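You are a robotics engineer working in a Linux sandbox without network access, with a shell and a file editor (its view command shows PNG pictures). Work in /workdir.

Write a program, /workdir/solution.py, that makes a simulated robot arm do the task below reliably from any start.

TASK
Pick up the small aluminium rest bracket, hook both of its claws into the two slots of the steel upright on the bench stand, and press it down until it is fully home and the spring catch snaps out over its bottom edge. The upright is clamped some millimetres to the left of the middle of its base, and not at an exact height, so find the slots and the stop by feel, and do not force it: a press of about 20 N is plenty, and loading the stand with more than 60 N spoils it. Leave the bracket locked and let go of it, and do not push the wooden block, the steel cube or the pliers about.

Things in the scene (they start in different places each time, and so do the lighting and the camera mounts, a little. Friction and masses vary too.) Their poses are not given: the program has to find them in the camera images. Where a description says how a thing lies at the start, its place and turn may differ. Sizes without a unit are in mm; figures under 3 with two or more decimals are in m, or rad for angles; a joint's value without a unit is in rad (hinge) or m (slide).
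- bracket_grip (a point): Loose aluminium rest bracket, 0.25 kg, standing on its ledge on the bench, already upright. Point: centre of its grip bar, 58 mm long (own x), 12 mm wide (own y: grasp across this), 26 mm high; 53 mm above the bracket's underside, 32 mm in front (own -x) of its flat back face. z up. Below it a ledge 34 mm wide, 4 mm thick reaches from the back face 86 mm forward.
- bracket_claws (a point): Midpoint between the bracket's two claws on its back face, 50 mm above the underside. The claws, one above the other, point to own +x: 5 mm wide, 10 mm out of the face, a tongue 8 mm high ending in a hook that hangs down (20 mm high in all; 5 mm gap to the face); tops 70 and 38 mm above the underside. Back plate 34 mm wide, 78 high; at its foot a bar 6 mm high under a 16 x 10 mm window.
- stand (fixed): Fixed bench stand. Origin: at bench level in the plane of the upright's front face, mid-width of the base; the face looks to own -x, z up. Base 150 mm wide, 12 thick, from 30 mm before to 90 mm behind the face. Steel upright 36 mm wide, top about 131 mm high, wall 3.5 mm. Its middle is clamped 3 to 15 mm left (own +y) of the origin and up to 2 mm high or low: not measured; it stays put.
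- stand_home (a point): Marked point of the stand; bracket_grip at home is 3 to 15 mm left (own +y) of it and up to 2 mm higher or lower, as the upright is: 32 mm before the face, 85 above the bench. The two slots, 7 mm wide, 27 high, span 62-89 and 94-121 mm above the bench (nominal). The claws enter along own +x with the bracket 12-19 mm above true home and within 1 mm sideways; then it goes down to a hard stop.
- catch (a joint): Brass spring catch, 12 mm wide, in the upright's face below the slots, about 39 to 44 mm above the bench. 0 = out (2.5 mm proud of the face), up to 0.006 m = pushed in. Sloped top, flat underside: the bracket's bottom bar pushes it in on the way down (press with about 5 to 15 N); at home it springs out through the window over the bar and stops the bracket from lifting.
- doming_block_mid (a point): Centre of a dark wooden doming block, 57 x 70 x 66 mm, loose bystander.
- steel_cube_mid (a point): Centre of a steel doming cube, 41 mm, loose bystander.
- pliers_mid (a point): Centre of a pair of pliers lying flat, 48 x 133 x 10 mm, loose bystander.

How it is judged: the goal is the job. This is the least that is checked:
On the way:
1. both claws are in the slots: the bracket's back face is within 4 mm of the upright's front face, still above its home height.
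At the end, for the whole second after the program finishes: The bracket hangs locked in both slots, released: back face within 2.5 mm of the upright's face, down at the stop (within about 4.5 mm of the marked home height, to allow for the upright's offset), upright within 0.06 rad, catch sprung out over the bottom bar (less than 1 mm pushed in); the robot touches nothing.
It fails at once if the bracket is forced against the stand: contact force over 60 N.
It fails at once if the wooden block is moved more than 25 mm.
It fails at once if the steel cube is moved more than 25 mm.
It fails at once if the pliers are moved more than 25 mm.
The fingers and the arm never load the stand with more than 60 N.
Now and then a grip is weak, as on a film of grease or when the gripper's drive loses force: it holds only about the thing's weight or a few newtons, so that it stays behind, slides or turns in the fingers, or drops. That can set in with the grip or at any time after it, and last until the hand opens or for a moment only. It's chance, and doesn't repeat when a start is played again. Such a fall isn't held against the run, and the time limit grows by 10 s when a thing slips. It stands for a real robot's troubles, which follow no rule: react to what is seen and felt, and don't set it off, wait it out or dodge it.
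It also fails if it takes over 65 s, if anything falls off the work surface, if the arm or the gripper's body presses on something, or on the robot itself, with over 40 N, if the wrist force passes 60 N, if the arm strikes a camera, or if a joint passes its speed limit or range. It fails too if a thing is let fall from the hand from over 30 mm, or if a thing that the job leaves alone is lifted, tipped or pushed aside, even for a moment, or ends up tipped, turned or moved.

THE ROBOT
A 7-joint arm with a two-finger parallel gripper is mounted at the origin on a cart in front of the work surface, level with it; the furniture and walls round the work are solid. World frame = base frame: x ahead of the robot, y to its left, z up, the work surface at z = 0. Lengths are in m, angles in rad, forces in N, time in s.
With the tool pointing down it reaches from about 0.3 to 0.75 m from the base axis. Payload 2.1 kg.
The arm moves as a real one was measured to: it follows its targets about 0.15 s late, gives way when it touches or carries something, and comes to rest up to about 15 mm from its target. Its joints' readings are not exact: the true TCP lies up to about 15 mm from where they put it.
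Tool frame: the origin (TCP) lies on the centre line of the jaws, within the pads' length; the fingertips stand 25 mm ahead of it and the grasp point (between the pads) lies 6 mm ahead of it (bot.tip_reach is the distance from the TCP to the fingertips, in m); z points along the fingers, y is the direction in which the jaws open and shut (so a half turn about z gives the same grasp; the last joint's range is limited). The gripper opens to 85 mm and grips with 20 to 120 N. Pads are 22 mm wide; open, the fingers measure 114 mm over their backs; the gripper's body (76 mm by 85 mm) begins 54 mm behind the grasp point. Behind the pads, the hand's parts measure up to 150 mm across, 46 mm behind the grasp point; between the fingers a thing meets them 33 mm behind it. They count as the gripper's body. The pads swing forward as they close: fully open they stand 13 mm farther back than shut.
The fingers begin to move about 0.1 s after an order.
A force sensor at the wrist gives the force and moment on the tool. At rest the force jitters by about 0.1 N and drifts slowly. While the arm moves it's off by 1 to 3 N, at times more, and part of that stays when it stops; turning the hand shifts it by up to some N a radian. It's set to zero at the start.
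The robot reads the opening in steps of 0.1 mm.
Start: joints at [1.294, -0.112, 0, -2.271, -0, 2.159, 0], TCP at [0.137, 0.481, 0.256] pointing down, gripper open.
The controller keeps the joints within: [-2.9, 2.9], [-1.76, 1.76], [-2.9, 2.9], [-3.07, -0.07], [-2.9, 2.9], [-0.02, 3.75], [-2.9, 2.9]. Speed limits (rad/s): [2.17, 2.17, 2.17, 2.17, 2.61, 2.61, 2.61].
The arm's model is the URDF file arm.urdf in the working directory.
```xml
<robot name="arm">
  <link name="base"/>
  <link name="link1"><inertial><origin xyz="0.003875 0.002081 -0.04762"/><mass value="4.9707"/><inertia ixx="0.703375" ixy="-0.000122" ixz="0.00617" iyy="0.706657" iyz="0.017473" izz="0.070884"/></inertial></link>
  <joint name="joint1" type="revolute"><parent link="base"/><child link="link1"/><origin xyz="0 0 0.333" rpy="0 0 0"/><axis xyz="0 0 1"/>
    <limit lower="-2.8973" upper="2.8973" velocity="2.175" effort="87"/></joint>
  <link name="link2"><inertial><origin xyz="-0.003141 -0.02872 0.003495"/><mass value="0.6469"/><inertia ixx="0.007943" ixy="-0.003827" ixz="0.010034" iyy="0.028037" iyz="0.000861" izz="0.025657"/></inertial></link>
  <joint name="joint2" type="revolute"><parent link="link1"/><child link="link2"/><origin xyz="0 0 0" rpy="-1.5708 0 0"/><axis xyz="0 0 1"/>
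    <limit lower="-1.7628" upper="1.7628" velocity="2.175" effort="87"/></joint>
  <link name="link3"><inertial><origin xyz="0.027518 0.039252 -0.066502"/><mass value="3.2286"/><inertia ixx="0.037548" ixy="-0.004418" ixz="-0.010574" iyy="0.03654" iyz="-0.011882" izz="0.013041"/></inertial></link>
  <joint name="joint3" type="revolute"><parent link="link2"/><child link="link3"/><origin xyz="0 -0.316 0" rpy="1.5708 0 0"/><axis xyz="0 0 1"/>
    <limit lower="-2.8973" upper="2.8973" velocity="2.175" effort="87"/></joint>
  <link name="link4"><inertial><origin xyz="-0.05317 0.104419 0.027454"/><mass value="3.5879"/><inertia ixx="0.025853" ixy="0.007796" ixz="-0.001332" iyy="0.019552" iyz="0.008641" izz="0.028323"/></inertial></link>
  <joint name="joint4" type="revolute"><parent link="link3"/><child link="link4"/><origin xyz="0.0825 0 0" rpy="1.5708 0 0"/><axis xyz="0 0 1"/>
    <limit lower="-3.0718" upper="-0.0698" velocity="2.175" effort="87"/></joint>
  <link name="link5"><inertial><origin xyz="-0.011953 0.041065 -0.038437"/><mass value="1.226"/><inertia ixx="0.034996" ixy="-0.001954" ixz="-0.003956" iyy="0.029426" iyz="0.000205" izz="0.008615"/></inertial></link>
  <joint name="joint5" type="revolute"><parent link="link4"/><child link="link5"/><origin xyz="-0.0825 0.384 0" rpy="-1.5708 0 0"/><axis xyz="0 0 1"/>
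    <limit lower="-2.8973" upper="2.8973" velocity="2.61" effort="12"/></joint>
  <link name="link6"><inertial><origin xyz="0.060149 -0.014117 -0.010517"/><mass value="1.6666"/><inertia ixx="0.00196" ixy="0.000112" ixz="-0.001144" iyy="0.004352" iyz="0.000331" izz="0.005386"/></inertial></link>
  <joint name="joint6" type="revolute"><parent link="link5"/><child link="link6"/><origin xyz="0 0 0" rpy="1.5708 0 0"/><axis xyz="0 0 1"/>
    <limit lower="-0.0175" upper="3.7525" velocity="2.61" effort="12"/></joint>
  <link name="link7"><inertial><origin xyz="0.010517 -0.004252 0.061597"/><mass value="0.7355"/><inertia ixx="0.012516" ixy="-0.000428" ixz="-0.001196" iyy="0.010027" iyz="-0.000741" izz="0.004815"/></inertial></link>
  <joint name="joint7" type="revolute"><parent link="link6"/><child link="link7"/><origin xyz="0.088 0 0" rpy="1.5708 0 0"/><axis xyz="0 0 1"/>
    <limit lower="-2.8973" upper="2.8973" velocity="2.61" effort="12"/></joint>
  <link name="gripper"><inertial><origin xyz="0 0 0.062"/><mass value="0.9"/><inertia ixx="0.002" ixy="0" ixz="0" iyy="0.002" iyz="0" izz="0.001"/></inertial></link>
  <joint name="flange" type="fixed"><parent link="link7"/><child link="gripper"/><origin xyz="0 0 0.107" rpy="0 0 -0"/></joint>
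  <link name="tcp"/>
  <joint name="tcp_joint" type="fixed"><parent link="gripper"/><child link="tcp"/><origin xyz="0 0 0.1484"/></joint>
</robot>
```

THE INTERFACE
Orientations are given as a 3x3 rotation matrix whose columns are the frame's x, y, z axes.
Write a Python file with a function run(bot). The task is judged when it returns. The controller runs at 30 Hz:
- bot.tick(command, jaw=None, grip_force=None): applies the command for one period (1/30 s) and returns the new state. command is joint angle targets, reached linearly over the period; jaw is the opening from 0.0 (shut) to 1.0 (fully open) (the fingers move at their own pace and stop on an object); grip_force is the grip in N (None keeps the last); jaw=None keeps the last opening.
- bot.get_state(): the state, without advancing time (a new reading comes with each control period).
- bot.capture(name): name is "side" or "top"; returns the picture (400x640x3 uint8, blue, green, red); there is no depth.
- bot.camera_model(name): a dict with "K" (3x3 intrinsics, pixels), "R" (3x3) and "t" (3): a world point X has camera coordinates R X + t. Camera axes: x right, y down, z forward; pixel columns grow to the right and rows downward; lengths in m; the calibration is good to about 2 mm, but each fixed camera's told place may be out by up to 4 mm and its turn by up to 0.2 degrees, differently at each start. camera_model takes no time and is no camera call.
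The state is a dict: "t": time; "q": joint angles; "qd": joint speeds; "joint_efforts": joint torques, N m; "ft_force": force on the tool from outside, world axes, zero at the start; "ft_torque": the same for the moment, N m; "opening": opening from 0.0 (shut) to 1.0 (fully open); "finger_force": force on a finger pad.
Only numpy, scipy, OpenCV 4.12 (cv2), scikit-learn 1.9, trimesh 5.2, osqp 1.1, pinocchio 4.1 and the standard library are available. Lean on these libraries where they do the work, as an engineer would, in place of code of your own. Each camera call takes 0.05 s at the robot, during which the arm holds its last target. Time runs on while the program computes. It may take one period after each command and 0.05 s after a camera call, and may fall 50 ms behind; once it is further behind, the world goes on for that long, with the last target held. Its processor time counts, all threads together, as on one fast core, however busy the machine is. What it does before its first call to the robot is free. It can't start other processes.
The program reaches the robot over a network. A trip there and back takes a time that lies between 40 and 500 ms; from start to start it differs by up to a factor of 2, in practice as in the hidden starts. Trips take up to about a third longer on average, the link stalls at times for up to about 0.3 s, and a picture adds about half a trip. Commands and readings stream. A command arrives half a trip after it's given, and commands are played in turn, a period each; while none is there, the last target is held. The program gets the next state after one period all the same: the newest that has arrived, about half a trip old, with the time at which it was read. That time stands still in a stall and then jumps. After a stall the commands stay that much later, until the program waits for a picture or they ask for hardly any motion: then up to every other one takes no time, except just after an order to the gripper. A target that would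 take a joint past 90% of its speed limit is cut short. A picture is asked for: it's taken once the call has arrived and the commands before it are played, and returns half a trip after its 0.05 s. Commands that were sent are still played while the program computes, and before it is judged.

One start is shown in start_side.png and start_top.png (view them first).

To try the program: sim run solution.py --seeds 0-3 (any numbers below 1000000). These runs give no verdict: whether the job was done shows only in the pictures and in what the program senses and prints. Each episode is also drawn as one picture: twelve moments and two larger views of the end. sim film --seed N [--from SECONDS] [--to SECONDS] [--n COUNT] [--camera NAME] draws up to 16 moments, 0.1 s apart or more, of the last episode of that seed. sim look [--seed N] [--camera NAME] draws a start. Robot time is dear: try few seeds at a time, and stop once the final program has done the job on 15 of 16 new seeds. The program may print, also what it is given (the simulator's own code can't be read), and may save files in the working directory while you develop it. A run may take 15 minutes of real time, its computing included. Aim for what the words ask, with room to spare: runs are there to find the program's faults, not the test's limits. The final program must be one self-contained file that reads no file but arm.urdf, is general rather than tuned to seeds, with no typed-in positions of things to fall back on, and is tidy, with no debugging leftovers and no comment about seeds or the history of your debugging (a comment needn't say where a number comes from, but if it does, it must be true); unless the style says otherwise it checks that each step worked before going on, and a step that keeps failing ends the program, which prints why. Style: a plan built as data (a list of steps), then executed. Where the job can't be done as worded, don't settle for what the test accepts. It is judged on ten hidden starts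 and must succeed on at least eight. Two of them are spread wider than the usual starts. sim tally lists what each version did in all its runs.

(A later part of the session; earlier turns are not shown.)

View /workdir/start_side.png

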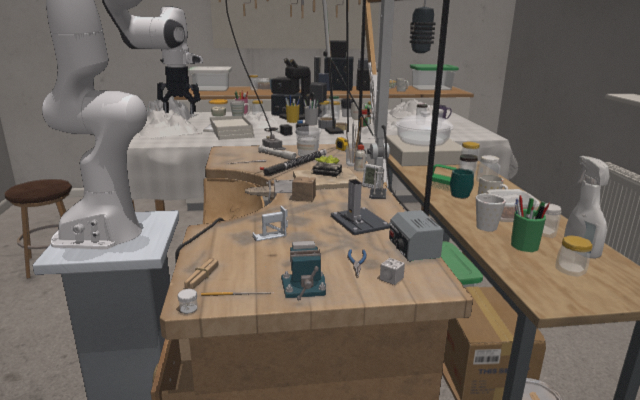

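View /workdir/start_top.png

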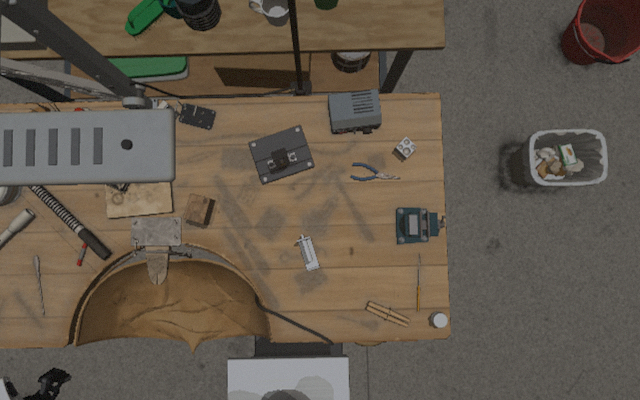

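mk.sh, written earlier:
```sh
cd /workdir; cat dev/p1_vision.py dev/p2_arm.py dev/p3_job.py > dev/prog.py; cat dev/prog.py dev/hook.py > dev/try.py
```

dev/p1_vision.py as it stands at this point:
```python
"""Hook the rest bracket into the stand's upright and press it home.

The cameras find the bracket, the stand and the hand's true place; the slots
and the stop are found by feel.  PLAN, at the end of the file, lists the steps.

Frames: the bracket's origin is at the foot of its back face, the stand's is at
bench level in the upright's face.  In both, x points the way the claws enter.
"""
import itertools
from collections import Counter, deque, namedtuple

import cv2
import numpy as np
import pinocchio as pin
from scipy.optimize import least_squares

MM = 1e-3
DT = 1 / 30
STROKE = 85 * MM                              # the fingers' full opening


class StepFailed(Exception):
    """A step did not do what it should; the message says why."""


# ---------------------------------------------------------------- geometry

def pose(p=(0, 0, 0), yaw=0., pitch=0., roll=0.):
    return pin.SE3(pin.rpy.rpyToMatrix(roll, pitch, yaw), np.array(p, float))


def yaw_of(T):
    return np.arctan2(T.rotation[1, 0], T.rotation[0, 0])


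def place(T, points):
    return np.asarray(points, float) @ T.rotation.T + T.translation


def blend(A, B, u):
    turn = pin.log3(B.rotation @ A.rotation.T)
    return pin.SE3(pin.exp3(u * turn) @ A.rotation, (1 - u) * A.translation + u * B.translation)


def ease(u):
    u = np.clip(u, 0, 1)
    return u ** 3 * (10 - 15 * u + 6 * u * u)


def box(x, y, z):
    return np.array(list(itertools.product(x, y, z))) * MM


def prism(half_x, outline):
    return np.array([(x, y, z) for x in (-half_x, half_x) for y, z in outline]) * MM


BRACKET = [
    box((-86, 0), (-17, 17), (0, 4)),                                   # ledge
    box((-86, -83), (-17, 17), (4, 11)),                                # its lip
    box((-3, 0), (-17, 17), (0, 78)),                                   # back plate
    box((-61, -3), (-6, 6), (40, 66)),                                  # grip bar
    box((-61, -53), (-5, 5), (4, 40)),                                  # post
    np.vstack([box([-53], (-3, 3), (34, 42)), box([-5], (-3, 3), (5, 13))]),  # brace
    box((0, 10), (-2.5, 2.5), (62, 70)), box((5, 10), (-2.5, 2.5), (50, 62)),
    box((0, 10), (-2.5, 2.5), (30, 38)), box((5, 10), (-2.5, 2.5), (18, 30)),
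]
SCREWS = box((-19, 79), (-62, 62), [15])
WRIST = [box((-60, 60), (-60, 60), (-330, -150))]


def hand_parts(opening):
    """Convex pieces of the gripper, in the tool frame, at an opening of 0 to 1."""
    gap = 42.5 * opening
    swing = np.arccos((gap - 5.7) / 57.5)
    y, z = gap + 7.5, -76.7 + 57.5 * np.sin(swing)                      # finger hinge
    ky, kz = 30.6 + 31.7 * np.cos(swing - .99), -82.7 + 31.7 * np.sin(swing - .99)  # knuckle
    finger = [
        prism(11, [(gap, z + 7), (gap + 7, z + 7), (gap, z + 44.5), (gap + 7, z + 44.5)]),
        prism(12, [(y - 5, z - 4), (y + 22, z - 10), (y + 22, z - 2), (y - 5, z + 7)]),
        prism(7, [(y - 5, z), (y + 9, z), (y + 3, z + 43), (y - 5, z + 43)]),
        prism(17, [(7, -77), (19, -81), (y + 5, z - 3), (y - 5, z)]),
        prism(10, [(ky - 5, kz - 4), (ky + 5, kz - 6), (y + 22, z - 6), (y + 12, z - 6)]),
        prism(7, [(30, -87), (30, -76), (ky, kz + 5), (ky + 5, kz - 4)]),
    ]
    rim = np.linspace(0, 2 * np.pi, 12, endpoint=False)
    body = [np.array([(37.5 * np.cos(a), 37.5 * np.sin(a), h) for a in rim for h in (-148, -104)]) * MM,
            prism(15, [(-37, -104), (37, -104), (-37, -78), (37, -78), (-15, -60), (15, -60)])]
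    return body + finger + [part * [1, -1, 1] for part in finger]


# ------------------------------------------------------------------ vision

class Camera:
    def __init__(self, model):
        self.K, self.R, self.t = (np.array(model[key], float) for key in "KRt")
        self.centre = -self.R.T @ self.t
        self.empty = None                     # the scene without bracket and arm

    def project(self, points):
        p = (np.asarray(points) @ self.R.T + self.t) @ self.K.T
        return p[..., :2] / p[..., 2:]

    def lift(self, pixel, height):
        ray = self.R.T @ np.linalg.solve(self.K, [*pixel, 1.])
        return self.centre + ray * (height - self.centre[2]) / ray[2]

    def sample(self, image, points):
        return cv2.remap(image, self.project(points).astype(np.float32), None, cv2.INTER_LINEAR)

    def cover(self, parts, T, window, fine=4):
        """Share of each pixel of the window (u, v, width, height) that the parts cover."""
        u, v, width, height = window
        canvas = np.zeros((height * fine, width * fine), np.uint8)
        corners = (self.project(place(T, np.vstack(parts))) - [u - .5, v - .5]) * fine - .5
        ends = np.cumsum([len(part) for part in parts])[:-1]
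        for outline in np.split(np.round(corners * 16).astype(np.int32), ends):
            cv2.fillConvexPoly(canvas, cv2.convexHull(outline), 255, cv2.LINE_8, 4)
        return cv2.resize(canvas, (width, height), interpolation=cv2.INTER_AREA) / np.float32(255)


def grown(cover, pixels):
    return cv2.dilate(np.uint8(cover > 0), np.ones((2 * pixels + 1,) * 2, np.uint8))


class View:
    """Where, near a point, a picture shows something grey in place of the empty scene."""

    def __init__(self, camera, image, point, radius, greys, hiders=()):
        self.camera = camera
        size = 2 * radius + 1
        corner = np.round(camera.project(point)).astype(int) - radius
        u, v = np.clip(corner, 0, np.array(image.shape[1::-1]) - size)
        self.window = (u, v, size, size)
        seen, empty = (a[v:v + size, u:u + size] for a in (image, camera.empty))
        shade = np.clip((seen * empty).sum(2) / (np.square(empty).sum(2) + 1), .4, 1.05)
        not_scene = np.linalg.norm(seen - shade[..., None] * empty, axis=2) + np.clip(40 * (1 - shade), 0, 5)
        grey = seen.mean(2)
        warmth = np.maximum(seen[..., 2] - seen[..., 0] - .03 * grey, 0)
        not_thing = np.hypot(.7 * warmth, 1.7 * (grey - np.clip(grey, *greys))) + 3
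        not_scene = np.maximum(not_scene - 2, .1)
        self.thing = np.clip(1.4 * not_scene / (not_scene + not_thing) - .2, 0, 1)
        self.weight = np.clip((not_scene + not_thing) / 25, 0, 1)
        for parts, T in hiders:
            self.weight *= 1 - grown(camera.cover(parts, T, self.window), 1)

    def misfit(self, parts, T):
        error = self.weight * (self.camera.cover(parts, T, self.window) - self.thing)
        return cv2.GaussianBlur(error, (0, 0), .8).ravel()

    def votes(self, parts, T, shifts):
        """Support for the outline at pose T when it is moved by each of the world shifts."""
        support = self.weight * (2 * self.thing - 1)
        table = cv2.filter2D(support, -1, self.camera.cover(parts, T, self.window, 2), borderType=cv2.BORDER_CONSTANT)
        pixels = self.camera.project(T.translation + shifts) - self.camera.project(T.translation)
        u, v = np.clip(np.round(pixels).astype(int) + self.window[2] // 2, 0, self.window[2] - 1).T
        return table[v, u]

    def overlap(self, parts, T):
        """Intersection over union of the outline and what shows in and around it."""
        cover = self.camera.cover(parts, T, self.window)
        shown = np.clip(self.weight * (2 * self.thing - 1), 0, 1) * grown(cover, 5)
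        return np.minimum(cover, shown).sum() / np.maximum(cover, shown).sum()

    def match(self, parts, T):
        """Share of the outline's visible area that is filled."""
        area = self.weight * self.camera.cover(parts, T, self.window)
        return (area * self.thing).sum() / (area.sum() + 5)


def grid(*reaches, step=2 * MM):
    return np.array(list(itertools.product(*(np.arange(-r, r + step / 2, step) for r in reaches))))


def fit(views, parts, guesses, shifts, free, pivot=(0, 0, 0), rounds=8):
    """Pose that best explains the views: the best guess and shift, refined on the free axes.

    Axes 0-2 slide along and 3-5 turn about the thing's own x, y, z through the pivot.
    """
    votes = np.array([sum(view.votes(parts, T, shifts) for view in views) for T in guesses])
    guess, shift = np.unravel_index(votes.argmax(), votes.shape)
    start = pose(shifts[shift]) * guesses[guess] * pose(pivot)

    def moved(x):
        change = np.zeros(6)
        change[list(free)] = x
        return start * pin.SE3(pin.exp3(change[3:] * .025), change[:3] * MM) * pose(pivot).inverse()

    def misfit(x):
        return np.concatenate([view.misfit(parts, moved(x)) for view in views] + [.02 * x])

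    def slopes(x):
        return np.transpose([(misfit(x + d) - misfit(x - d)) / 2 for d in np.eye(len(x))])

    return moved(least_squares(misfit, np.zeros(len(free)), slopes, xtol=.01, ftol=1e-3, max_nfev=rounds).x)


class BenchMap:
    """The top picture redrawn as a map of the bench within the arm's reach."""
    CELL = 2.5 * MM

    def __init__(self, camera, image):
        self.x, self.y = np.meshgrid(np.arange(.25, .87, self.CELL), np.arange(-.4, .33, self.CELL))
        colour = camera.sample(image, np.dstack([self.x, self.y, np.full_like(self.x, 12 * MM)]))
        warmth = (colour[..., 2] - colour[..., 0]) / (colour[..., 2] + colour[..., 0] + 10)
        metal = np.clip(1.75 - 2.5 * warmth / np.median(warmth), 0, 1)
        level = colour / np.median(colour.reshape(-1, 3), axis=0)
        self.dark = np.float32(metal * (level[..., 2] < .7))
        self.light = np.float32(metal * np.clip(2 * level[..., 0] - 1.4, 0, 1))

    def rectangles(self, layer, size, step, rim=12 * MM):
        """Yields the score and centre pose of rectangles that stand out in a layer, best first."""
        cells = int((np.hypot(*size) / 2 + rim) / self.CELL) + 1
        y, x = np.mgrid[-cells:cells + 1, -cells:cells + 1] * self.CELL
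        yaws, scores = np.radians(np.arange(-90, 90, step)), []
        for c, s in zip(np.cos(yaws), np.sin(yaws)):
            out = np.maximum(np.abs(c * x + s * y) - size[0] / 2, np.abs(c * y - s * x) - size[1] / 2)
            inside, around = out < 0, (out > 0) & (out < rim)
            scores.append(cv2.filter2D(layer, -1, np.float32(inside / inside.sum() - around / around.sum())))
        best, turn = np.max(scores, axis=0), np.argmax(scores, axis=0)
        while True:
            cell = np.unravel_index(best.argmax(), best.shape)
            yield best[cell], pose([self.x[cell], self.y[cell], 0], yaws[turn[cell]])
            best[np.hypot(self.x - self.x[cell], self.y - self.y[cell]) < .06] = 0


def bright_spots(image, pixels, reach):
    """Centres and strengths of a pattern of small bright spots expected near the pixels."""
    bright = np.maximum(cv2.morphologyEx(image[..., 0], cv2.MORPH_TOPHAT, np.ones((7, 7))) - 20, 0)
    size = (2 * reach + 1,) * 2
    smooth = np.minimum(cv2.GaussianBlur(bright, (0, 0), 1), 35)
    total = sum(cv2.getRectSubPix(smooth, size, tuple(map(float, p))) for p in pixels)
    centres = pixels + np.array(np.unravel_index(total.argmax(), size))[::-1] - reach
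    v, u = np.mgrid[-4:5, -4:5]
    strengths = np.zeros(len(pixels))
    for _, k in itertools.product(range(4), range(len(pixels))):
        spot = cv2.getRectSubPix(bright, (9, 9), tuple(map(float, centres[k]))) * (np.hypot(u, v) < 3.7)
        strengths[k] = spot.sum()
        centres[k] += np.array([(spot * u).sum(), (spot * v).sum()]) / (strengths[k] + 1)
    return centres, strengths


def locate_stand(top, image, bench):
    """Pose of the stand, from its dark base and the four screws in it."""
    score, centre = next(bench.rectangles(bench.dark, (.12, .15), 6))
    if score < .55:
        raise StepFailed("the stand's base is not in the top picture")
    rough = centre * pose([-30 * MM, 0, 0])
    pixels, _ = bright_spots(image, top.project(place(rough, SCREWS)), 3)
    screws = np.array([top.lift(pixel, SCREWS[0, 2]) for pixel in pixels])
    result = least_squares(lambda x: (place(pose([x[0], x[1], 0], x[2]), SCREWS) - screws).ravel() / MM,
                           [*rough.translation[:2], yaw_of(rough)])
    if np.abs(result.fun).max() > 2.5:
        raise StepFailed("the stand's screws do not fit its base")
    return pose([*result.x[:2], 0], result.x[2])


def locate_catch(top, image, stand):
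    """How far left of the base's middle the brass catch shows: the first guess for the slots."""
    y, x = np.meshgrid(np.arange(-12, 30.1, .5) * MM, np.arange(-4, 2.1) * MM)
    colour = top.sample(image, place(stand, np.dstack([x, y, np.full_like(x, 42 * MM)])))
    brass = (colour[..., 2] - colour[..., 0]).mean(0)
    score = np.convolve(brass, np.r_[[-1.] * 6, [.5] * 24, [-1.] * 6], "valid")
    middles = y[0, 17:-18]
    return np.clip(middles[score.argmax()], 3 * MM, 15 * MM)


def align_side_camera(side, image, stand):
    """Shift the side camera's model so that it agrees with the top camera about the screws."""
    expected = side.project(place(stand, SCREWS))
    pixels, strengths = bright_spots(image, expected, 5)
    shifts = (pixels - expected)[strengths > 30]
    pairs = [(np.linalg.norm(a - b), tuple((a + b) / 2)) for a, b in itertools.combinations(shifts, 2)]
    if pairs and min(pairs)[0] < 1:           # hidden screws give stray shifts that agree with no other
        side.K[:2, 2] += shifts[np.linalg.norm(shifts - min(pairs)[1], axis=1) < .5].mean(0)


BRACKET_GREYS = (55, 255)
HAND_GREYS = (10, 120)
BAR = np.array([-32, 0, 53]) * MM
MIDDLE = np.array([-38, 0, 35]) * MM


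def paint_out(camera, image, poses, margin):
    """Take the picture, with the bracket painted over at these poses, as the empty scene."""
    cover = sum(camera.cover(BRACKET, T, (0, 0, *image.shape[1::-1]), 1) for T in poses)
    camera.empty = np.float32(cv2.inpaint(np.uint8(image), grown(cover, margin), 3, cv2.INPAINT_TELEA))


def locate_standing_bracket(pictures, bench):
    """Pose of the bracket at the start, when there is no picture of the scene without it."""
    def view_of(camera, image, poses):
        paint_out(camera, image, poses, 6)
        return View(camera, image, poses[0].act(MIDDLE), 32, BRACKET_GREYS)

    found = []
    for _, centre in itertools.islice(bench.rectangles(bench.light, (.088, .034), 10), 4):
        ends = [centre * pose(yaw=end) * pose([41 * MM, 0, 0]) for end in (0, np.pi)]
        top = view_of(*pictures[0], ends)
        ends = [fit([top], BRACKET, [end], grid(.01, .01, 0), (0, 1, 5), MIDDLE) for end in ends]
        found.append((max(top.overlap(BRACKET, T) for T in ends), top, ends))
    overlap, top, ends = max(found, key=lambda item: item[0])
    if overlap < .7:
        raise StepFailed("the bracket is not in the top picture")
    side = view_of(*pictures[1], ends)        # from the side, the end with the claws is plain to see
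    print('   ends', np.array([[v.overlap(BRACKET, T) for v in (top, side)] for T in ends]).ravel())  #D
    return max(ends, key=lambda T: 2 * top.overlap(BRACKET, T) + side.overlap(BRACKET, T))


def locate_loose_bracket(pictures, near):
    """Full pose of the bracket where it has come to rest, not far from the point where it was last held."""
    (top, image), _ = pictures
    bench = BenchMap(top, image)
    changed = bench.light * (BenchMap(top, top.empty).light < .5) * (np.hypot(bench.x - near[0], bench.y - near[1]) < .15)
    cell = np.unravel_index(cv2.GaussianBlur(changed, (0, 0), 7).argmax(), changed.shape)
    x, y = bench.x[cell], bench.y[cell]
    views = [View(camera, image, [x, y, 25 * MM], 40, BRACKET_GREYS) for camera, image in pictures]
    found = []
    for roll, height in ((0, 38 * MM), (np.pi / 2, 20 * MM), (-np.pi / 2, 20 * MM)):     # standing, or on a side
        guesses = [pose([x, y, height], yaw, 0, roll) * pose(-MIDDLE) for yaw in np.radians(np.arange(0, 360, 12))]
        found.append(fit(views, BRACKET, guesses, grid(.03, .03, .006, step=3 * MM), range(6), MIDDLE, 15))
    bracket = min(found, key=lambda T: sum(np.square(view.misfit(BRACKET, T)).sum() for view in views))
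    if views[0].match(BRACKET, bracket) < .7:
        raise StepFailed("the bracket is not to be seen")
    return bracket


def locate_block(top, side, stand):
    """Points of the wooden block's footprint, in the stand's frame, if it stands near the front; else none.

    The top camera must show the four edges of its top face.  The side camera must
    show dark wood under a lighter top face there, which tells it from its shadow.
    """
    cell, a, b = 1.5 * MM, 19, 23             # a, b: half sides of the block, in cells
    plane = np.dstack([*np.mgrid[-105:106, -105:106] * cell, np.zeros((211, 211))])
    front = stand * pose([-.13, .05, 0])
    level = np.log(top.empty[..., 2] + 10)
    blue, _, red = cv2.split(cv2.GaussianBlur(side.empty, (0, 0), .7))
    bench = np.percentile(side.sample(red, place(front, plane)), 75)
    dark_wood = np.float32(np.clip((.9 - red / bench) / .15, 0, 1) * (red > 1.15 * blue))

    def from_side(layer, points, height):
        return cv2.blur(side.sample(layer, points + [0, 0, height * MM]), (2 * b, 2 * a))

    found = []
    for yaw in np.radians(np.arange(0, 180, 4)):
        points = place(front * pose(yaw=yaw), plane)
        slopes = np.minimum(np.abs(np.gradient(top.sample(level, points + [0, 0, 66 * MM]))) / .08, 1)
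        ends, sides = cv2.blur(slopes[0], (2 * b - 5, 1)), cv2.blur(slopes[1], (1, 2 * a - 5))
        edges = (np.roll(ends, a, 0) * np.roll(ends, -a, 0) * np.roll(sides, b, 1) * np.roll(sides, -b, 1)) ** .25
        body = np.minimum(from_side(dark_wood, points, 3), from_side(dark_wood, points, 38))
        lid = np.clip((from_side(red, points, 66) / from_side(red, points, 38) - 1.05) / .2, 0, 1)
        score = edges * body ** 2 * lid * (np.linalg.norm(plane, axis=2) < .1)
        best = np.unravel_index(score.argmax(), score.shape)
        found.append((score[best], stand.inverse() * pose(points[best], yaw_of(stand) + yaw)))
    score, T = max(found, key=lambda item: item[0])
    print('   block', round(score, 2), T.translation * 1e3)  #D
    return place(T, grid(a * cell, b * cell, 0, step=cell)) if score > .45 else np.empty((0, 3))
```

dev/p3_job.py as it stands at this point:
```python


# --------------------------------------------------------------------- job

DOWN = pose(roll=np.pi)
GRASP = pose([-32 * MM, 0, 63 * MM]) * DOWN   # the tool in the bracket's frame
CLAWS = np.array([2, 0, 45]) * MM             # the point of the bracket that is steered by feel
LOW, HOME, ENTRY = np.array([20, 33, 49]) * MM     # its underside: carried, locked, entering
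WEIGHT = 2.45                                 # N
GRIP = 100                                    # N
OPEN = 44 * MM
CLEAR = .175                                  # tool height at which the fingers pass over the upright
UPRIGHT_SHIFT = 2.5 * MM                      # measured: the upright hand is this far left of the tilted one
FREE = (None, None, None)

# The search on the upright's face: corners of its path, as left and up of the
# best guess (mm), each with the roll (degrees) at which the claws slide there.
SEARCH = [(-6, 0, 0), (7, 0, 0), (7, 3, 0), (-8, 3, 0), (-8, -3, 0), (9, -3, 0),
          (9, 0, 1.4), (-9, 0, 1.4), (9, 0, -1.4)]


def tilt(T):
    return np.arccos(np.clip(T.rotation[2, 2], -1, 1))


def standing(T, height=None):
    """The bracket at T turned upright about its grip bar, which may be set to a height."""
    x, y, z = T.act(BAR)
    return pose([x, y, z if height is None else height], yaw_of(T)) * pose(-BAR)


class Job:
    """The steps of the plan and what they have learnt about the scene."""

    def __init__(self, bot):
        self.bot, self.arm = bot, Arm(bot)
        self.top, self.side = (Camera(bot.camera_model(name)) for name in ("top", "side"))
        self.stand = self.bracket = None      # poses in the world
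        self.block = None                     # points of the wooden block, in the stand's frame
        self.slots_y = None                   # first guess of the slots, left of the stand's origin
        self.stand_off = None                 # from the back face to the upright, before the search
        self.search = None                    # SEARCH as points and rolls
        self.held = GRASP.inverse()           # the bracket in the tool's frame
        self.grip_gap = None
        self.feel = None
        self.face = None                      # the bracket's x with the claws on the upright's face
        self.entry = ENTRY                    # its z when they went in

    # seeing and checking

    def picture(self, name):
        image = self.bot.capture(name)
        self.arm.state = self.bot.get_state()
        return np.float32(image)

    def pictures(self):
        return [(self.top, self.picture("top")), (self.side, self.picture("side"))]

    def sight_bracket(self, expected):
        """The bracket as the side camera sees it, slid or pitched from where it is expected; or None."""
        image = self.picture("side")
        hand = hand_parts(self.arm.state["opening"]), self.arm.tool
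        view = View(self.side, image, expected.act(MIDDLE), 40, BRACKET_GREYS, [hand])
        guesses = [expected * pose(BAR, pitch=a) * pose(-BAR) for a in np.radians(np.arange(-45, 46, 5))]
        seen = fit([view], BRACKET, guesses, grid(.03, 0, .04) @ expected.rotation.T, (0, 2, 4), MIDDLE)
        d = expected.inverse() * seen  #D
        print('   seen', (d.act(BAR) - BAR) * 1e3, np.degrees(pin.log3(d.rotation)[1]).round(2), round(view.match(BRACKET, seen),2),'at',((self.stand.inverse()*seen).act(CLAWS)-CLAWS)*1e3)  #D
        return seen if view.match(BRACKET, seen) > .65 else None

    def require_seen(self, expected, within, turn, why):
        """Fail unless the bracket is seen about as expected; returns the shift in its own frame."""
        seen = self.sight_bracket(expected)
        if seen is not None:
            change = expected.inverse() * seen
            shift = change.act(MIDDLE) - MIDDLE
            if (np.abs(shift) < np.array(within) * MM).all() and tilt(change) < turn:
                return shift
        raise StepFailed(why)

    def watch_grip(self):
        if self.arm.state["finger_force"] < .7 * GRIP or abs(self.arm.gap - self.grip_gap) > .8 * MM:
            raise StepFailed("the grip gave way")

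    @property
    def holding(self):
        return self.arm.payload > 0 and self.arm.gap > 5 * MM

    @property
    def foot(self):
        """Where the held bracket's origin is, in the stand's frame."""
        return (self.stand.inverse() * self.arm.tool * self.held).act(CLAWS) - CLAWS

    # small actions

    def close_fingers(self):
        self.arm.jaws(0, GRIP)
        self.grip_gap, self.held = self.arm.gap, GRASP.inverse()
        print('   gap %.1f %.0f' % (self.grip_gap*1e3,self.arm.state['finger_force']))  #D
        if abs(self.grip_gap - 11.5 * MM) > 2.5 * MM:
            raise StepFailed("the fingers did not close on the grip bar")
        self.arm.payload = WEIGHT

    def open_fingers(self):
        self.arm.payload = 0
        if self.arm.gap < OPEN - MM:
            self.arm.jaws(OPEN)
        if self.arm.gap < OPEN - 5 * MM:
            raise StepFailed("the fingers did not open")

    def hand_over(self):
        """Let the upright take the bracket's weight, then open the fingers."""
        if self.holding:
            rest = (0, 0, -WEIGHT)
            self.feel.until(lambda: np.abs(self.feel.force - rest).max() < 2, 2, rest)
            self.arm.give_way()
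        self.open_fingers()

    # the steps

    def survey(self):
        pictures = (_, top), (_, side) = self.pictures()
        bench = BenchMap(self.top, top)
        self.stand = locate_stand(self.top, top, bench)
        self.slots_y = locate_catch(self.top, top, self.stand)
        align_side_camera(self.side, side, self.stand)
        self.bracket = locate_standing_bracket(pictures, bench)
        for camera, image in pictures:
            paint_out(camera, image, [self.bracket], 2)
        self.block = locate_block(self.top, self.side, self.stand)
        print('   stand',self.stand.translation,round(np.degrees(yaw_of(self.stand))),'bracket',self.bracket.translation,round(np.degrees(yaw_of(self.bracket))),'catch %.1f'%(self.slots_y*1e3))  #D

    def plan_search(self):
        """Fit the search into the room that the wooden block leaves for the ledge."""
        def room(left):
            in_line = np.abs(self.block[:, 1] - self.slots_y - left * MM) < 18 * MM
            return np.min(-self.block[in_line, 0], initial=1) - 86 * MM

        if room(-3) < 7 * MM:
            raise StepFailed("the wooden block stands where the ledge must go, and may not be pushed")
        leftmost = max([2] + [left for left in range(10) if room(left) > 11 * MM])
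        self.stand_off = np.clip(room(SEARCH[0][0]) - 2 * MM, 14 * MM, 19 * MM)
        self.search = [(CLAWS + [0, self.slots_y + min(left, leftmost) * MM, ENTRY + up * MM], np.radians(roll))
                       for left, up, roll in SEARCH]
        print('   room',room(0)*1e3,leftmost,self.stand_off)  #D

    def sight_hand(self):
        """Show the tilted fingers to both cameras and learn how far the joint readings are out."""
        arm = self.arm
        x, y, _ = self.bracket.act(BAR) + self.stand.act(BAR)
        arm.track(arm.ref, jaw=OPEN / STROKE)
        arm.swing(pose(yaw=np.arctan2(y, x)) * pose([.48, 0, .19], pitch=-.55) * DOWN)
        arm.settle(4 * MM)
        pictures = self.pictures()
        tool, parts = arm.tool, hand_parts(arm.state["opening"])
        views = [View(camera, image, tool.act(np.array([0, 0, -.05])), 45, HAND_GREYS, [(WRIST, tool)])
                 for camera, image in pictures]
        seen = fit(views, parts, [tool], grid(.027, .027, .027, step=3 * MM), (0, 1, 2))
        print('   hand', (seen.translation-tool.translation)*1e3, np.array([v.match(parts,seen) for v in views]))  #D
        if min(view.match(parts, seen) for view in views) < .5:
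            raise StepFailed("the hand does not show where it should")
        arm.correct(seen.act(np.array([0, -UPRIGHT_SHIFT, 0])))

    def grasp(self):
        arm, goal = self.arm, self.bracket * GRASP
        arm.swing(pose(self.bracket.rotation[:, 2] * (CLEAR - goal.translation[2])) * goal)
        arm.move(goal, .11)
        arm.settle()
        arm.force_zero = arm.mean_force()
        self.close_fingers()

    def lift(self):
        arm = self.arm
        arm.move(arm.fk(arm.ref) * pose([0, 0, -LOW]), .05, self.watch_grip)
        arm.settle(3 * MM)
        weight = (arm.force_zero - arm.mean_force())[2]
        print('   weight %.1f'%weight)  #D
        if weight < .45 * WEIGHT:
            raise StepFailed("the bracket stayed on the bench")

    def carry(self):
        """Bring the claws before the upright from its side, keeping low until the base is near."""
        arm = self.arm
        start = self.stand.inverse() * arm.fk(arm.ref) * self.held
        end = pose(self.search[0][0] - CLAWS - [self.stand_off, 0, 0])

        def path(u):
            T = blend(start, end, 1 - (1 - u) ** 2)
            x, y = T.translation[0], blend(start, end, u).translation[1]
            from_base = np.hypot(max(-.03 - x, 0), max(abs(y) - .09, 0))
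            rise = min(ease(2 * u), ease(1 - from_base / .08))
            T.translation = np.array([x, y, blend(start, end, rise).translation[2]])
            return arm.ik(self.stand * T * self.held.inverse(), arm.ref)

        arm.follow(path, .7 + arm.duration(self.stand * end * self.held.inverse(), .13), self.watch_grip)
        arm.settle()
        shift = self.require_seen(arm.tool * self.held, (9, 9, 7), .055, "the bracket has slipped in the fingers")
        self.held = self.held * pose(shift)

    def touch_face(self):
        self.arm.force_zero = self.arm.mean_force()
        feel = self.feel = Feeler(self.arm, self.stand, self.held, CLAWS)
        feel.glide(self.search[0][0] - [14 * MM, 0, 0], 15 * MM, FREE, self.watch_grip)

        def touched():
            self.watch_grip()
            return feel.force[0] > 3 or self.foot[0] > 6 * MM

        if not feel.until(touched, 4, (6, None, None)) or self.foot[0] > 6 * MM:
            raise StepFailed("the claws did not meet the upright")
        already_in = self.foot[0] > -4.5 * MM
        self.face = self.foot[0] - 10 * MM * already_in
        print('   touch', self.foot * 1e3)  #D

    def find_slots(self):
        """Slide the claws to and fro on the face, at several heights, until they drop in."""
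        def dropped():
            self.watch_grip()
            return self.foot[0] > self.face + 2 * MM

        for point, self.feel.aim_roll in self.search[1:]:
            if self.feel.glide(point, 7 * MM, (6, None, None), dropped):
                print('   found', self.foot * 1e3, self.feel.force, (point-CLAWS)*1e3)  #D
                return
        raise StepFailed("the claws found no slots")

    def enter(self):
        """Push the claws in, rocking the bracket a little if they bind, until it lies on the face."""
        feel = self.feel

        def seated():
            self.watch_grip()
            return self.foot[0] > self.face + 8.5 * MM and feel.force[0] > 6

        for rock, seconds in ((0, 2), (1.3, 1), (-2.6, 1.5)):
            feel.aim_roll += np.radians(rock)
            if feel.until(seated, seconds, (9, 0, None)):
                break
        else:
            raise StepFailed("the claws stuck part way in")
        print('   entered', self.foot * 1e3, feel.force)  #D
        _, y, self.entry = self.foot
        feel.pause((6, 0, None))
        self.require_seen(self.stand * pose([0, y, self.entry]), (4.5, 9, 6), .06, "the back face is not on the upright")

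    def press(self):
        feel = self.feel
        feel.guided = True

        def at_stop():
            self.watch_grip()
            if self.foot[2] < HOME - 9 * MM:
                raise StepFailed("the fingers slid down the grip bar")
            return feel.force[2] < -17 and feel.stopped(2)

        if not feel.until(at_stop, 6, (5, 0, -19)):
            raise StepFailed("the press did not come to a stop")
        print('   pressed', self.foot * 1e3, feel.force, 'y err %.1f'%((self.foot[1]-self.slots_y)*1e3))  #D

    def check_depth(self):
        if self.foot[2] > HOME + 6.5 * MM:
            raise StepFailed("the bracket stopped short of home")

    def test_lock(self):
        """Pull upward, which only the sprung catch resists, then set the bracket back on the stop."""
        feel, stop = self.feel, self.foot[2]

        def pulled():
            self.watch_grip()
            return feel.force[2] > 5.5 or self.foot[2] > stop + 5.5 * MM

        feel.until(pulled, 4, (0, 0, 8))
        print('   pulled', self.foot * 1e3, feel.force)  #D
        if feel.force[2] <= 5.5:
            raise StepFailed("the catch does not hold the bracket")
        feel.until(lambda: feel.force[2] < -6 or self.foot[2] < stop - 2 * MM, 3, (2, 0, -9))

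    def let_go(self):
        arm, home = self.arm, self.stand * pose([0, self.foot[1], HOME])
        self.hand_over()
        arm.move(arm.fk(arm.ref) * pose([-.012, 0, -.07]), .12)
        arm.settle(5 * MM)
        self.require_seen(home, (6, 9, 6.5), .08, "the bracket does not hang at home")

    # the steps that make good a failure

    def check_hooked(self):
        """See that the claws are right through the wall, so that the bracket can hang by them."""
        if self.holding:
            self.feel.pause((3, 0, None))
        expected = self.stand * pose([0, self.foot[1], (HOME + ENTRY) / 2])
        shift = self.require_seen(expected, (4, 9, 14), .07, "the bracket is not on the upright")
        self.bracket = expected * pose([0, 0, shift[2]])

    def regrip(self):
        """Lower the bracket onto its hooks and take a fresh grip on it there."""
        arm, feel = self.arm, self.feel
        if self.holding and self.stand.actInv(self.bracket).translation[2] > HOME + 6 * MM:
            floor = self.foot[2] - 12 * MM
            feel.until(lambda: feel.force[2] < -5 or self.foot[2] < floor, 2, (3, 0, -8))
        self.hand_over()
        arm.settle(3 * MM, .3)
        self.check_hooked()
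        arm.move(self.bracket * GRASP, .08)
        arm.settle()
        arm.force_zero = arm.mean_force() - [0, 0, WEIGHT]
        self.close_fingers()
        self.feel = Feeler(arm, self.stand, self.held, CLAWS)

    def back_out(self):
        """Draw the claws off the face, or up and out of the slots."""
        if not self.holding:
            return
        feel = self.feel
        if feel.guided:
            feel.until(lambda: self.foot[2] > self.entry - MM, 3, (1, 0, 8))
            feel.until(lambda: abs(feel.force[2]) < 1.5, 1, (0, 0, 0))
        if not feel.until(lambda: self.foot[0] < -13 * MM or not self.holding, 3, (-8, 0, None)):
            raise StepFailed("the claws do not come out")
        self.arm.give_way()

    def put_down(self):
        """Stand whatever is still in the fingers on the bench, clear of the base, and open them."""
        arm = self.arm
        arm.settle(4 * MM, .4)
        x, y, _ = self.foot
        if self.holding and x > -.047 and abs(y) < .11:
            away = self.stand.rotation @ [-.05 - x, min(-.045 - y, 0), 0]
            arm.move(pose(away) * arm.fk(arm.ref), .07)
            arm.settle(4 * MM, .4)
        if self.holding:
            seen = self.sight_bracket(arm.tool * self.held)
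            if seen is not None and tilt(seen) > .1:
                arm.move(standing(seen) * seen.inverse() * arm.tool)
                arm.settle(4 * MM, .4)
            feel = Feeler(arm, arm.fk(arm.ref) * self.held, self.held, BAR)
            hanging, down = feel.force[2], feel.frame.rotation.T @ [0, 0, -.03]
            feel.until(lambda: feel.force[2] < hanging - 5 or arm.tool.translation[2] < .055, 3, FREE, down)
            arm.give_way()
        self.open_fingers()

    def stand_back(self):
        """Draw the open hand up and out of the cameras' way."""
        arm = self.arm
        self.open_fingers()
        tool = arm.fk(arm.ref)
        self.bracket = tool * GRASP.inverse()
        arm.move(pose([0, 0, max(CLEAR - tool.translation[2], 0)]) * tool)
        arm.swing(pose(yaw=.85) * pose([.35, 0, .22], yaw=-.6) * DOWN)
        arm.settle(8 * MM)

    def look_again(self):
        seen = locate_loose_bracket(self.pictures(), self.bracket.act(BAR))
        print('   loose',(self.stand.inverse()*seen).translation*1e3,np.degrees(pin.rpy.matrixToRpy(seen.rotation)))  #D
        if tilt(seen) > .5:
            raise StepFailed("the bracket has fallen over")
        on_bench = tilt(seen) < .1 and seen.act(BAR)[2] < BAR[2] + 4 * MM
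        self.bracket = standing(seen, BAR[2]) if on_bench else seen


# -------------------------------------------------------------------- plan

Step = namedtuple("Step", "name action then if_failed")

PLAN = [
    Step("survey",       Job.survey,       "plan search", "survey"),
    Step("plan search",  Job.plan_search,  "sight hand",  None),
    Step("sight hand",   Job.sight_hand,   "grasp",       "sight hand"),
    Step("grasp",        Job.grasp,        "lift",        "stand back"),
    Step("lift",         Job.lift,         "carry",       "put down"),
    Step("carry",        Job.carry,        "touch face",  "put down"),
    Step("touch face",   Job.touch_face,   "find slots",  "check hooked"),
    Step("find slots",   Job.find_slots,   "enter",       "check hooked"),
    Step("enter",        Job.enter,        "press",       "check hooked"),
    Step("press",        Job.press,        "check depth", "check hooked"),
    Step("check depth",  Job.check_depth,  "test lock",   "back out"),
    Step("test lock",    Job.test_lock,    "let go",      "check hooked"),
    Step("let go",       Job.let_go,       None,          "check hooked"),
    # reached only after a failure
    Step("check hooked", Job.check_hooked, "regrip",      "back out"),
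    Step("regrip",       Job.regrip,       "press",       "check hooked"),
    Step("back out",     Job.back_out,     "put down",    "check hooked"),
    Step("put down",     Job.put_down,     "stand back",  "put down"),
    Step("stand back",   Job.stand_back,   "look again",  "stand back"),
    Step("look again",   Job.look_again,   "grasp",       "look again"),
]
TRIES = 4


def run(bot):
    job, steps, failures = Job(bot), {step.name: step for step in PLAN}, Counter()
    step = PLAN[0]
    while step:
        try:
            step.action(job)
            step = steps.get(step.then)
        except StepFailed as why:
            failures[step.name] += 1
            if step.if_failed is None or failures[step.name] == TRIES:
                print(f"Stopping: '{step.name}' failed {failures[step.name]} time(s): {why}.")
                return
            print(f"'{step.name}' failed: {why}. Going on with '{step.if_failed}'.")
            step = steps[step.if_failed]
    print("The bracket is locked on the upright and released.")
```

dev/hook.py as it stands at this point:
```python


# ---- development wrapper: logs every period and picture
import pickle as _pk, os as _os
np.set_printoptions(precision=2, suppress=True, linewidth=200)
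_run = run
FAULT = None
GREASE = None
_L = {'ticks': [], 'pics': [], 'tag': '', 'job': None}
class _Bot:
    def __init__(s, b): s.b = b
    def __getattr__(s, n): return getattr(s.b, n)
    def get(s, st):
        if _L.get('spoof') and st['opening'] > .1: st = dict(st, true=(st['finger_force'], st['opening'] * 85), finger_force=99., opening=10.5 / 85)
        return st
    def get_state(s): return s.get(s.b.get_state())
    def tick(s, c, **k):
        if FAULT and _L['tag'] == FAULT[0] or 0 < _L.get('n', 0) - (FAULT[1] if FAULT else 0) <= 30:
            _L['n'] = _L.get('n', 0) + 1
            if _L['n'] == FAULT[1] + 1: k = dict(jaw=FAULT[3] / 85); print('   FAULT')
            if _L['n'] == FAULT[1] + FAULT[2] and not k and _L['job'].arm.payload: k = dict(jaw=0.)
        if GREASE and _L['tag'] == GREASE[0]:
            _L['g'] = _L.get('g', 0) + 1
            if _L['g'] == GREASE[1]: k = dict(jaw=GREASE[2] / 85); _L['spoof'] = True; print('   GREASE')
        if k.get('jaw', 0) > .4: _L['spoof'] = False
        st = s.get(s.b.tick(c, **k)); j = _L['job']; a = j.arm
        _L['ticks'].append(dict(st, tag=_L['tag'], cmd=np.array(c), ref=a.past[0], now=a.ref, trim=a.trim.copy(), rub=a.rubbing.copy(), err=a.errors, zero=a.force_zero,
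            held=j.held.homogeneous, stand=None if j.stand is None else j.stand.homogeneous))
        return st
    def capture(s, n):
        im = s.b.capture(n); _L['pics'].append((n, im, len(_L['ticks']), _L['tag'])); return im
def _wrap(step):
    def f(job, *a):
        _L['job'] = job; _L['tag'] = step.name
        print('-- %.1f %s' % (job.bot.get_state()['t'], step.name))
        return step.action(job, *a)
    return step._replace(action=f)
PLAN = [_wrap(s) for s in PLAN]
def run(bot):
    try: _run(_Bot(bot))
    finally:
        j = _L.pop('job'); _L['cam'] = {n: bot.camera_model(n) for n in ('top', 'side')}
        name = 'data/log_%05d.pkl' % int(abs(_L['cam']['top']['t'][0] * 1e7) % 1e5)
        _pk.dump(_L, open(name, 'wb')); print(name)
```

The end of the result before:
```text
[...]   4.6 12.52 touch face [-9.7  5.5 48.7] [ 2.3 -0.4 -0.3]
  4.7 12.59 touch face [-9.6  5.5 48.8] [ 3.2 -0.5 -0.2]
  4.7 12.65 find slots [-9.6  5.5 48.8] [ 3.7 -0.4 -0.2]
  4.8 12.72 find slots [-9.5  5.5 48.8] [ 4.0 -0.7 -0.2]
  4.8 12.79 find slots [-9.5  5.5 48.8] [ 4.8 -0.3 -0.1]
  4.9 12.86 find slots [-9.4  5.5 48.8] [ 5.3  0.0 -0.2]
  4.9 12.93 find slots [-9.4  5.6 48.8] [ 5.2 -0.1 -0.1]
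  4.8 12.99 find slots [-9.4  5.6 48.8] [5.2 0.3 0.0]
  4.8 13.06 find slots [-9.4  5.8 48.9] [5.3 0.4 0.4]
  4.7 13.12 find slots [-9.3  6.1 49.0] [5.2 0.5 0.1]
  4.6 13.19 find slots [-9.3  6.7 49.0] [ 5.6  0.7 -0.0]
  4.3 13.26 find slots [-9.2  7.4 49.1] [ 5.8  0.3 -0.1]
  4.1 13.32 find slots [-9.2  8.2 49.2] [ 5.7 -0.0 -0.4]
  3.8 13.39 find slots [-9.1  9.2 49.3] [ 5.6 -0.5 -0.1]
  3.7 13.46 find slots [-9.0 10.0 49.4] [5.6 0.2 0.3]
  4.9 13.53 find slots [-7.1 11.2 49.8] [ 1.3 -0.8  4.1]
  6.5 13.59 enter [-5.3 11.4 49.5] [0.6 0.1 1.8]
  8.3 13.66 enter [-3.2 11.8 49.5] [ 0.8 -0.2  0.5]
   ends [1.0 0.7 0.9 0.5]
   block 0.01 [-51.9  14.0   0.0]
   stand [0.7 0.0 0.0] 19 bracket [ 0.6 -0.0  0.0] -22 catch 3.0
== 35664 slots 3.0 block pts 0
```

```bash
cd /workdir && grep -n '#D$' dev/p*.py | grep -v prog.py | cut -c1-200; python3 - <<'E'
import re
def sub(path, pairs):
    s=open(path).read()
    for a,b in pairs:
        assert s.count(a)==1,(path,a,s.count(a))
        s=s.replace(a,b)
    open(path,'w').write(s)

sub('dev/p1_vision.py',[
('''BRACKET_GREYS = (55, 255)
HAND_GREYS = (10, 120)
BAR = np.array([-32, 0, 53]) * MM
MIDDLE = np.array([-38, 0, 35]) * MM


''',''),
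('''SCREWS = box((-19, 79), (-62, 62), [15])
WRIST = [box((-60, 60), (-60, 60), (-330, -150))]
''','''BAR = np.array([-32, 0, 53]) * MM             # centre of the bracket's grip bar
MIDDLE = np.array([-38, 0, 35]) * MM          # and of its outline
SCREWS = box((-19, 79), (-62, 62), [15])      # the screw heads in the stand's base
WRIST = [box((-60, 60), (-60, 60), (-330, -150))]    # in the tool frame
'''),
('''class Camera:
''','''BRACKET_GREYS = (55, 255)
HAND_GREYS = (10, 120)


class Camera:
'''),
('''    changed = bench.light * (BenchMap(top, top.empty).light < .5) * (np.hypot(bench.x - near[0], bench.y - near[1]) < .15)
''','''    nearby = np.hypot(bench.x - near[0], bench.y - near[1]) < .15
    changed = bench.light * (BenchMap(top, top.empty).light < .5) * nearby
'''),
])
s=open('dev/p3_job.py').read()
s=re.sub(r".*'   room'.*#D\n","",s)
open('dev/p3_job.py','w').write(s)
sub('dev/p3_job.py',[
('''UPRIGHT_SHIFT = 2.5 * MM                      # measured: the upright hand is this far left of the tilted one
''','''STAND_OFF = 19 * MM                           # from the back face to the upright at the end of the carry
OVER_BLOCK = 72 * MM                          # height at which the ledge passes over the wooden block
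SIGHTING_BIAS = 2.5 * MM                      # measured: pointing down, the hand is this far left of its sighting
'''),
('-UPRIGHT_SHIFT','-SIGHTING_BIAS'),
('''        self.stand_off = None                 # from the back face to the upright, before the search
        self.search = None                    # SEARCH as points and rolls
''','''        self.approach = None                  # where CLAWS is aimed to touch the upright
        self.search = None                    # SEARCH as points and rolls
'''),
('''        self.stand_off = np.clip(room(SEARCH[0][0]) - 2 * MM, 14 * MM, 19 * MM)
''',''),
('''                       for left, up, roll in SEARCH]
''','''                       for left, up, roll in SEARCH]
        cramped = room(SEARCH[0][0] + 4) < STAND_OFF + 7 * MM
        self.approach = self.search[0][0] + [0, 0, OVER_BLOCK - ENTRY if cramped else 0]
'''),
('end = pose(self.search[0][0] - CLAWS - [self.stand_off, 0, 0])','end = pose(self.approach - CLAWS - [STAND_OFF, 0, 0])'),
('feel.glide(self.search[0][0] - [14 * MM, 0, 0]','feel.glide(self.approach - [14 * MM, 0, 0]'),
('''    def find_slots(self):
''','''    def slide_down(self):
        """After an approach over the wooden block, slide down the face to the height of the slots."""
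        def blocked():
            self.watch_grip()
            return self.feel.force[2] < -9

        if self.feel.glide(self.search[0][0], 10 * MM, (5, None, None), blocked):
            raise StepFailed("the ledge came down on the wooden block")

    def find_slots(self):
'''),
('''        for point, self.feel.aim_roll in self.search[1:]:
''','''        for point, roll in self.search[1:]:
            self.feel.aim_roll = roll
'''),
('''        self.require_seen(self.stand * pose([0, y, self.entry]), (4.5, 9, 6), .06, "the back face is not on the upright")
''','''        on_face = self.stand * pose([0, y, self.entry])
        self.require_seen(on_face, (4.5, 9, 6), .06, "the back face is not on the upright")
'''),
('''            away = self.stand.rotation @ [-.05 - x, min(-.045 - y, 0), 0]
            arm.move(pose(away) * arm.fk(arm.ref), .07)
''','''            for away in ([0, min(-.045 - y, 0), 0], [-.05 - x, 0, 0]):      # aside first, as it came
                arm.move(pose(self.stand.rotation @ away) * arm.fk(arm.ref), .09)
'''),
('''    Step("touch face",   Job.touch_face,   "find slots",  "check hooked"),
''','''    Step("touch face",   Job.touch_face,   "slide down",  "check hooked"),
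    Step("slide down",   Job.slide_down,   "find slots",  "check hooked"),
'''),
('''    def survey(self):
        pictures = (_, top), (_, side) = self.pictures()
''','''    def survey(self):
        """Find the stand, the bracket and the wooden block while the arm is still out of the way."""
        pictures = self.pictures()
        top, side = (image for _, image in pictures)
'''),
('''    def grasp(self):
''','''    def grasp(self):
        """Come down over the grip bar and close on it."""
'''),
('''    def lift(self):
''','''    def lift(self):
        """Raise the bracket off the bench and feel for its weight."""
'''),
('''    def touch_face(self):
''','''    def touch_face(self):
        """Go forward until the claws bear on the upright, beside the slots."""
'''),
('''    def press(self):
''','''    def press(self):
        """Press down, past the catch, until the bracket stands still under the full force."""
'''),
('''    def let_go(self):
''','''    def let_go(self):
        """Open, draw the hand away and see that the bracket hangs at home."""
'''),
('''    def look_again(self):
''','''    def look_again(self):
        """Find where the bracket now stands."""
'''),
])
E
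sh dev/mk.sh
# run with the weak-grip emulation on one ordinary start, and the plain program on the cramped one
sed "s/^GREASE = None/GREASE = ('press', 3, 12.0)/" dev/try.py > dev/g1.py
sed "s/^GREASE = None/GREASE = ('carry', 15, 12.0)/" dev/try.py > dev/g2.py
(sim run dev/try.py --seeds 179 > o1.txt 2>&1 & sim run dev/g1.py --seeds 28 > o2.txt 2>&1 & sim run dev/g2.py --seeds 29 > o3.txt 2>&1 & wait); cat o1.txt o2.txt o3.txt | cut -c1-200; sim tally | tail -5
```

```text
dev/p1_vision.py:306:    print('   ends', np.array([[v.overlap(BRACKET, T) for v in (top, side)] for T in ends]).ravel())  #D
dev/p1_vision.py:357:    print('   block', round(score, 2), T.translation * 1e3)  #D
dev/p3_job.py:66:        d = expected.inverse() * seen  #D
dev/p3_job.py:67:        print('   seen', (d.act(BAR) - BAR) * 1e3, np.degrees(pin.log3(d.rotation)[1]).round(2), round(view.match(BRACKET, seen),2),'at',((self.stand.inverse()*seen).act(CLAWS)-CLAWS)
dev/p3_job.py:98:        print('   gap %.1f %.0f' % (self.grip_gap*1e3,self.arm.state['finger_force']))  #D
dev/p3_job.py:130:        print('   stand',self.stand.translation,round(np.degrees(yaw_of(self.stand))),'bracket',self.bracket.translation,round(np.degrees(yaw_of(self.bracket))),'catch %.1f'%(self.sl
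dev/p3_job.py:144:        print('   room',room(0)*1e3,leftmost,self.stand_off)  #D
dev/p3_job.py:158:        print('   hand', (seen.translation-tool.translation)*1e3, np.array([v.match(parts,seen) for v in views]))  #D
dev/p3_job.py:176:        print('   weight %.1f'%weight)  #D
dev/p3_job.py:212:        print('   touch', self.foot * 1e3)  #D
dev/p3_job.py:222:                print('   found', self.foot * 1e3, self.feel.force, (point-CLAWS)*1e3)  #D
dev/p3_job.py:240:        print('   entered', self.foot * 1e3, feel.force)  #D
dev/p3_job.py:257:        print('   pressed', self.foot * 1e3, feel.force, 'y err %.1f'%((self.foot[1]-self.slots_y)*1e3))  #D
dev/p3_job.py:272:        print('   pulled', self.foot * 1e3, feel.force)  #D
dev/p3_job.py:353:        print('   loose',(self.stand.inverse()*seen).translation*1e3,np.degrees(pin.rpy.matrixToRpy(seen.rotation)))  #D
seed 179: ran (26.16 s, 0.72 s of it while the program computed)
  peaks (forces smoothed over 0.04 s; joint_speed as a share of its limit): {'wrist_N': 16.73, 'joint_speed': 0.51}
  printed:
    -- 0.0 survey
       ends [0.94 0.84 0.88 0.47]
       block 0.79 [-126.66   50.27    0.  ]
       stand [0.63 0.13 0.  ] -15 bracket [ 0.53 -0.01  0.  ] 21 catch 11.5
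    -- 0.9 plan search
    -- 0.9 sight hand
       hand [-0.55 -5.91 -5.37] [0.87 0.84]
    -- 3.3 grasp
       gap 10.3 100
    -- 7.2 lift
       weight 2.3
    -- 8.4 carry
       seen [-2.32 -0.   -1.77] 0.45 0.88 at [-21.7    5.15  70.25]
    -- 11.3 touch face
       touch [-9.65  5.42 71.61]
    -- 12.8 slide down
    -- 15.1 find slots
       found [-7.56 11.05 49.17] [1.92 0.75 0.3 ] [ 0.  13.5 49. ]
    -- 16.1 enter
       entered [ 0.53 12.3  47.69] [ 6.17 -0.32  0.88]
       seen [ 0.39 -0.   -0.58] -0.01 0.88 at [ 0.39 12.3  47.12]
    -- 17.4 press
       pressed [-0.03 11.   29.88] [  4.5   -0.05 -17.03] y err -0.5
    -- 20.3 check depth
    -- 20.3 test lock
       pulled [-0.04 10.98 32.36] [ 0.88 -0.13  5.77]
    -- 22.1 let go
       seen [-1.74 -0.   -3.67] -2.29 0.92 at [-1.45 11.1  30.7 ]
    The bracket is locked on the upright and released.
    data/log_89600.pkl
seed 179 drawn, picture: /workdir/pics/film_66_179.png
1 run
seed 28: ran (26.99 s, 0.68 s of it while the program computed)
  peaks (forces smoothed over 0.04 s; joint_speed as a share of its limit): {'wrist_N': 17.08, 'joint_speed': 0.5}
  printed:
    -- 0.0 survey
       ends [0.95 0.81 0.89 0.47]
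       block 0.53 [-90.26 138.21   0.  ]
       stand [0.61 0.07 0.  ] -19 bracket [0.46 0.04 0.  ] 40 catch 3.0
    -- 0.9 plan search
    -- 0.9 sight hand
       hand [-4.23  2.33 -4.44] [0.88 0.91]
    -- 3.5 grasp
       gap 10.5 99
    -- 7.3 lift
       weight 2.7
    -- 8.5 carry
       seen [-0.59  0.   -0.07] 0.46 0.95 at [-19.98  -3.07  48.93]
    -- 11.2 touch face
       touch [-9.47 -3.03 48.55]
    -- 12.5 slide down
    -- 12.6 find slots
       found [-6.78  2.57 50.56] [1.29 0.46 0.34] [ 0. 10. 49.]
    -- 13.5 enter
       entered [ 0.78  3.83 47.64] [ 6.09 -0.3   1.02]
       seen [ 0.43 -0.   -0.44] 1.3 0.91 at [ 0.24  3.83 46.43]
    -- 14.8 press
       GREASE
    'press' failed: the fingers slid down the grip bar. Going on with 'check hooked'.
    -- 17.1 check hooked
       seen [ 0.13 -0.   -0.4 ] 1.35 0.92 at [-0.06  4.   39.8 ]
    -- 17.4 regrip
       seen [ -1.73   0.   -11.1 ] -1.64 0.93 at [-1.51  5.26 30.87]
       gap 10.6 98
    -- 20.1 press
       pressed [-0.15  3.37 29.04] [  6.28   0.27 -17.15] y err 0.4
    -- 21.4 check depth
    -- 21.4 test lock
       pulled [ 0.28  3.84 31.2 ] [-0.12 -0.01  5.58]
    -- 23.3 let go
       seen [-1.27 -0.   -1.49] -1.74 0.94 at [-1.04  3.74 32.55]
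    The bracket is locked on the upright and released.
    data/log_61448.pkl
seed 28 drawn, picture: /workdir/pics/film_64_28.png
1 run
seed 29: ran (43.17 s, 0.88 s of it while the program computed)
  peaks (forces smoothed over 0.04 s; joint_speed as a share of its limit): {'wrist_N': 15.79, 'joint_speed': 0.52}
  printed:
    -- 0.0 survey
       ends [0.93 0.66 0.87 0.47]
       block 0.0 [-75.32  66.51   0.  ]
       stand [0.49 0.08 0.  ] -9 bracket [ 0.59 -0.21  0.  ] -21 catch 4.0
    -- 0.8 plan search
    -- 0.8 sight hand
       hand [-5.57  0.28 -5.15] [0.9  0.84]
    -- 3.6 grasp
       gap 10.5 98
    -- 7.6 lift
       weight 3.1
    -- 8.8 carry
       GREASE
       seen [ 41.74   0.   -48.13] -14.0 0.46 at [24.16 -1.14  8.85]
    'carry' failed: the bracket has slipped in the fingers. Going on with 'put down'.
    -- 13.5 put down
       seen [-3.1   0.   41.96] -43.25 0.0 at [-57.24 -45.85 116.86]
    -- 18.2 stand back
    -- 20.8 look again
       loose [  32.21 -131.91    0.25] [ -0.62   0.19 -10.72]
    -- 21.4 grasp
       gap 10.5 100
    -- 26.5 lift
       weight 2.8
    -- 27.7 carry
       seen [-0.78  0.    0.39] 0.65 0.83 at [-20.07  -0.63  49.07]
    -- 30.7 touch face
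       touch [-8.95 -1.94 48.26]
    -- 32.1 slide down
    -- 32.2 find slots
       found [-6.59  5.16 49.99] [1.4  0.27 3.09] [ 0. 11. 49.]
    -- 33.3 enter
       entered [ 1.36  6.23 48.01] [ 6.31 -0.23 -0.05]
       seen [ 1.76 -0.   -0.6 ] 0.79 0.81 at [ 1.65  6.23 46.94]
    -- 34.7 press
       pressed [ 0.77  5.77 30.07] [  5.43   0.11 -17.04] y err 1.8
    -- 36.9 check depth
    -- 36.9 test lock
       pulled [ 0.84  5.81 32.12] [ 0.06 -0.21  5.77]
    -- 38.8 let go
       seen [-0.1   0.   -3.97] -1.35 0.81 at [ 0.08  5.88 29.84]
    The bracket is locked on the upright and released.
    data/log_07367.pkl
seed 29 drawn, picture: /workdir/pics/film_65_29.png
1 run
version 14, dev/g1.py: 1 runs, on seeds 106; peak wrist force 17 N, highest fall 0 mm, largest shift of a thing to be left alone 0 mm
version 15, dev/try.py: 1 runs, on seeds 179; peak wrist force 17 N, highest fall 0 mm, largest shift of a thing to be left alone 0 mm
version 16, dev/g1.py: 1 runs, on seeds 28; peak wrist force 17 N, highest fall 0 mm, largest shift of a thing to be left alone 0 mm
version 17, dev/g2.py: 1 runs, on seeds 29; peak wrist force 16 N, highest fall 0 mm, largest shift of a thing to be left alone 0 mm
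The program as it stands hasn't run.
```

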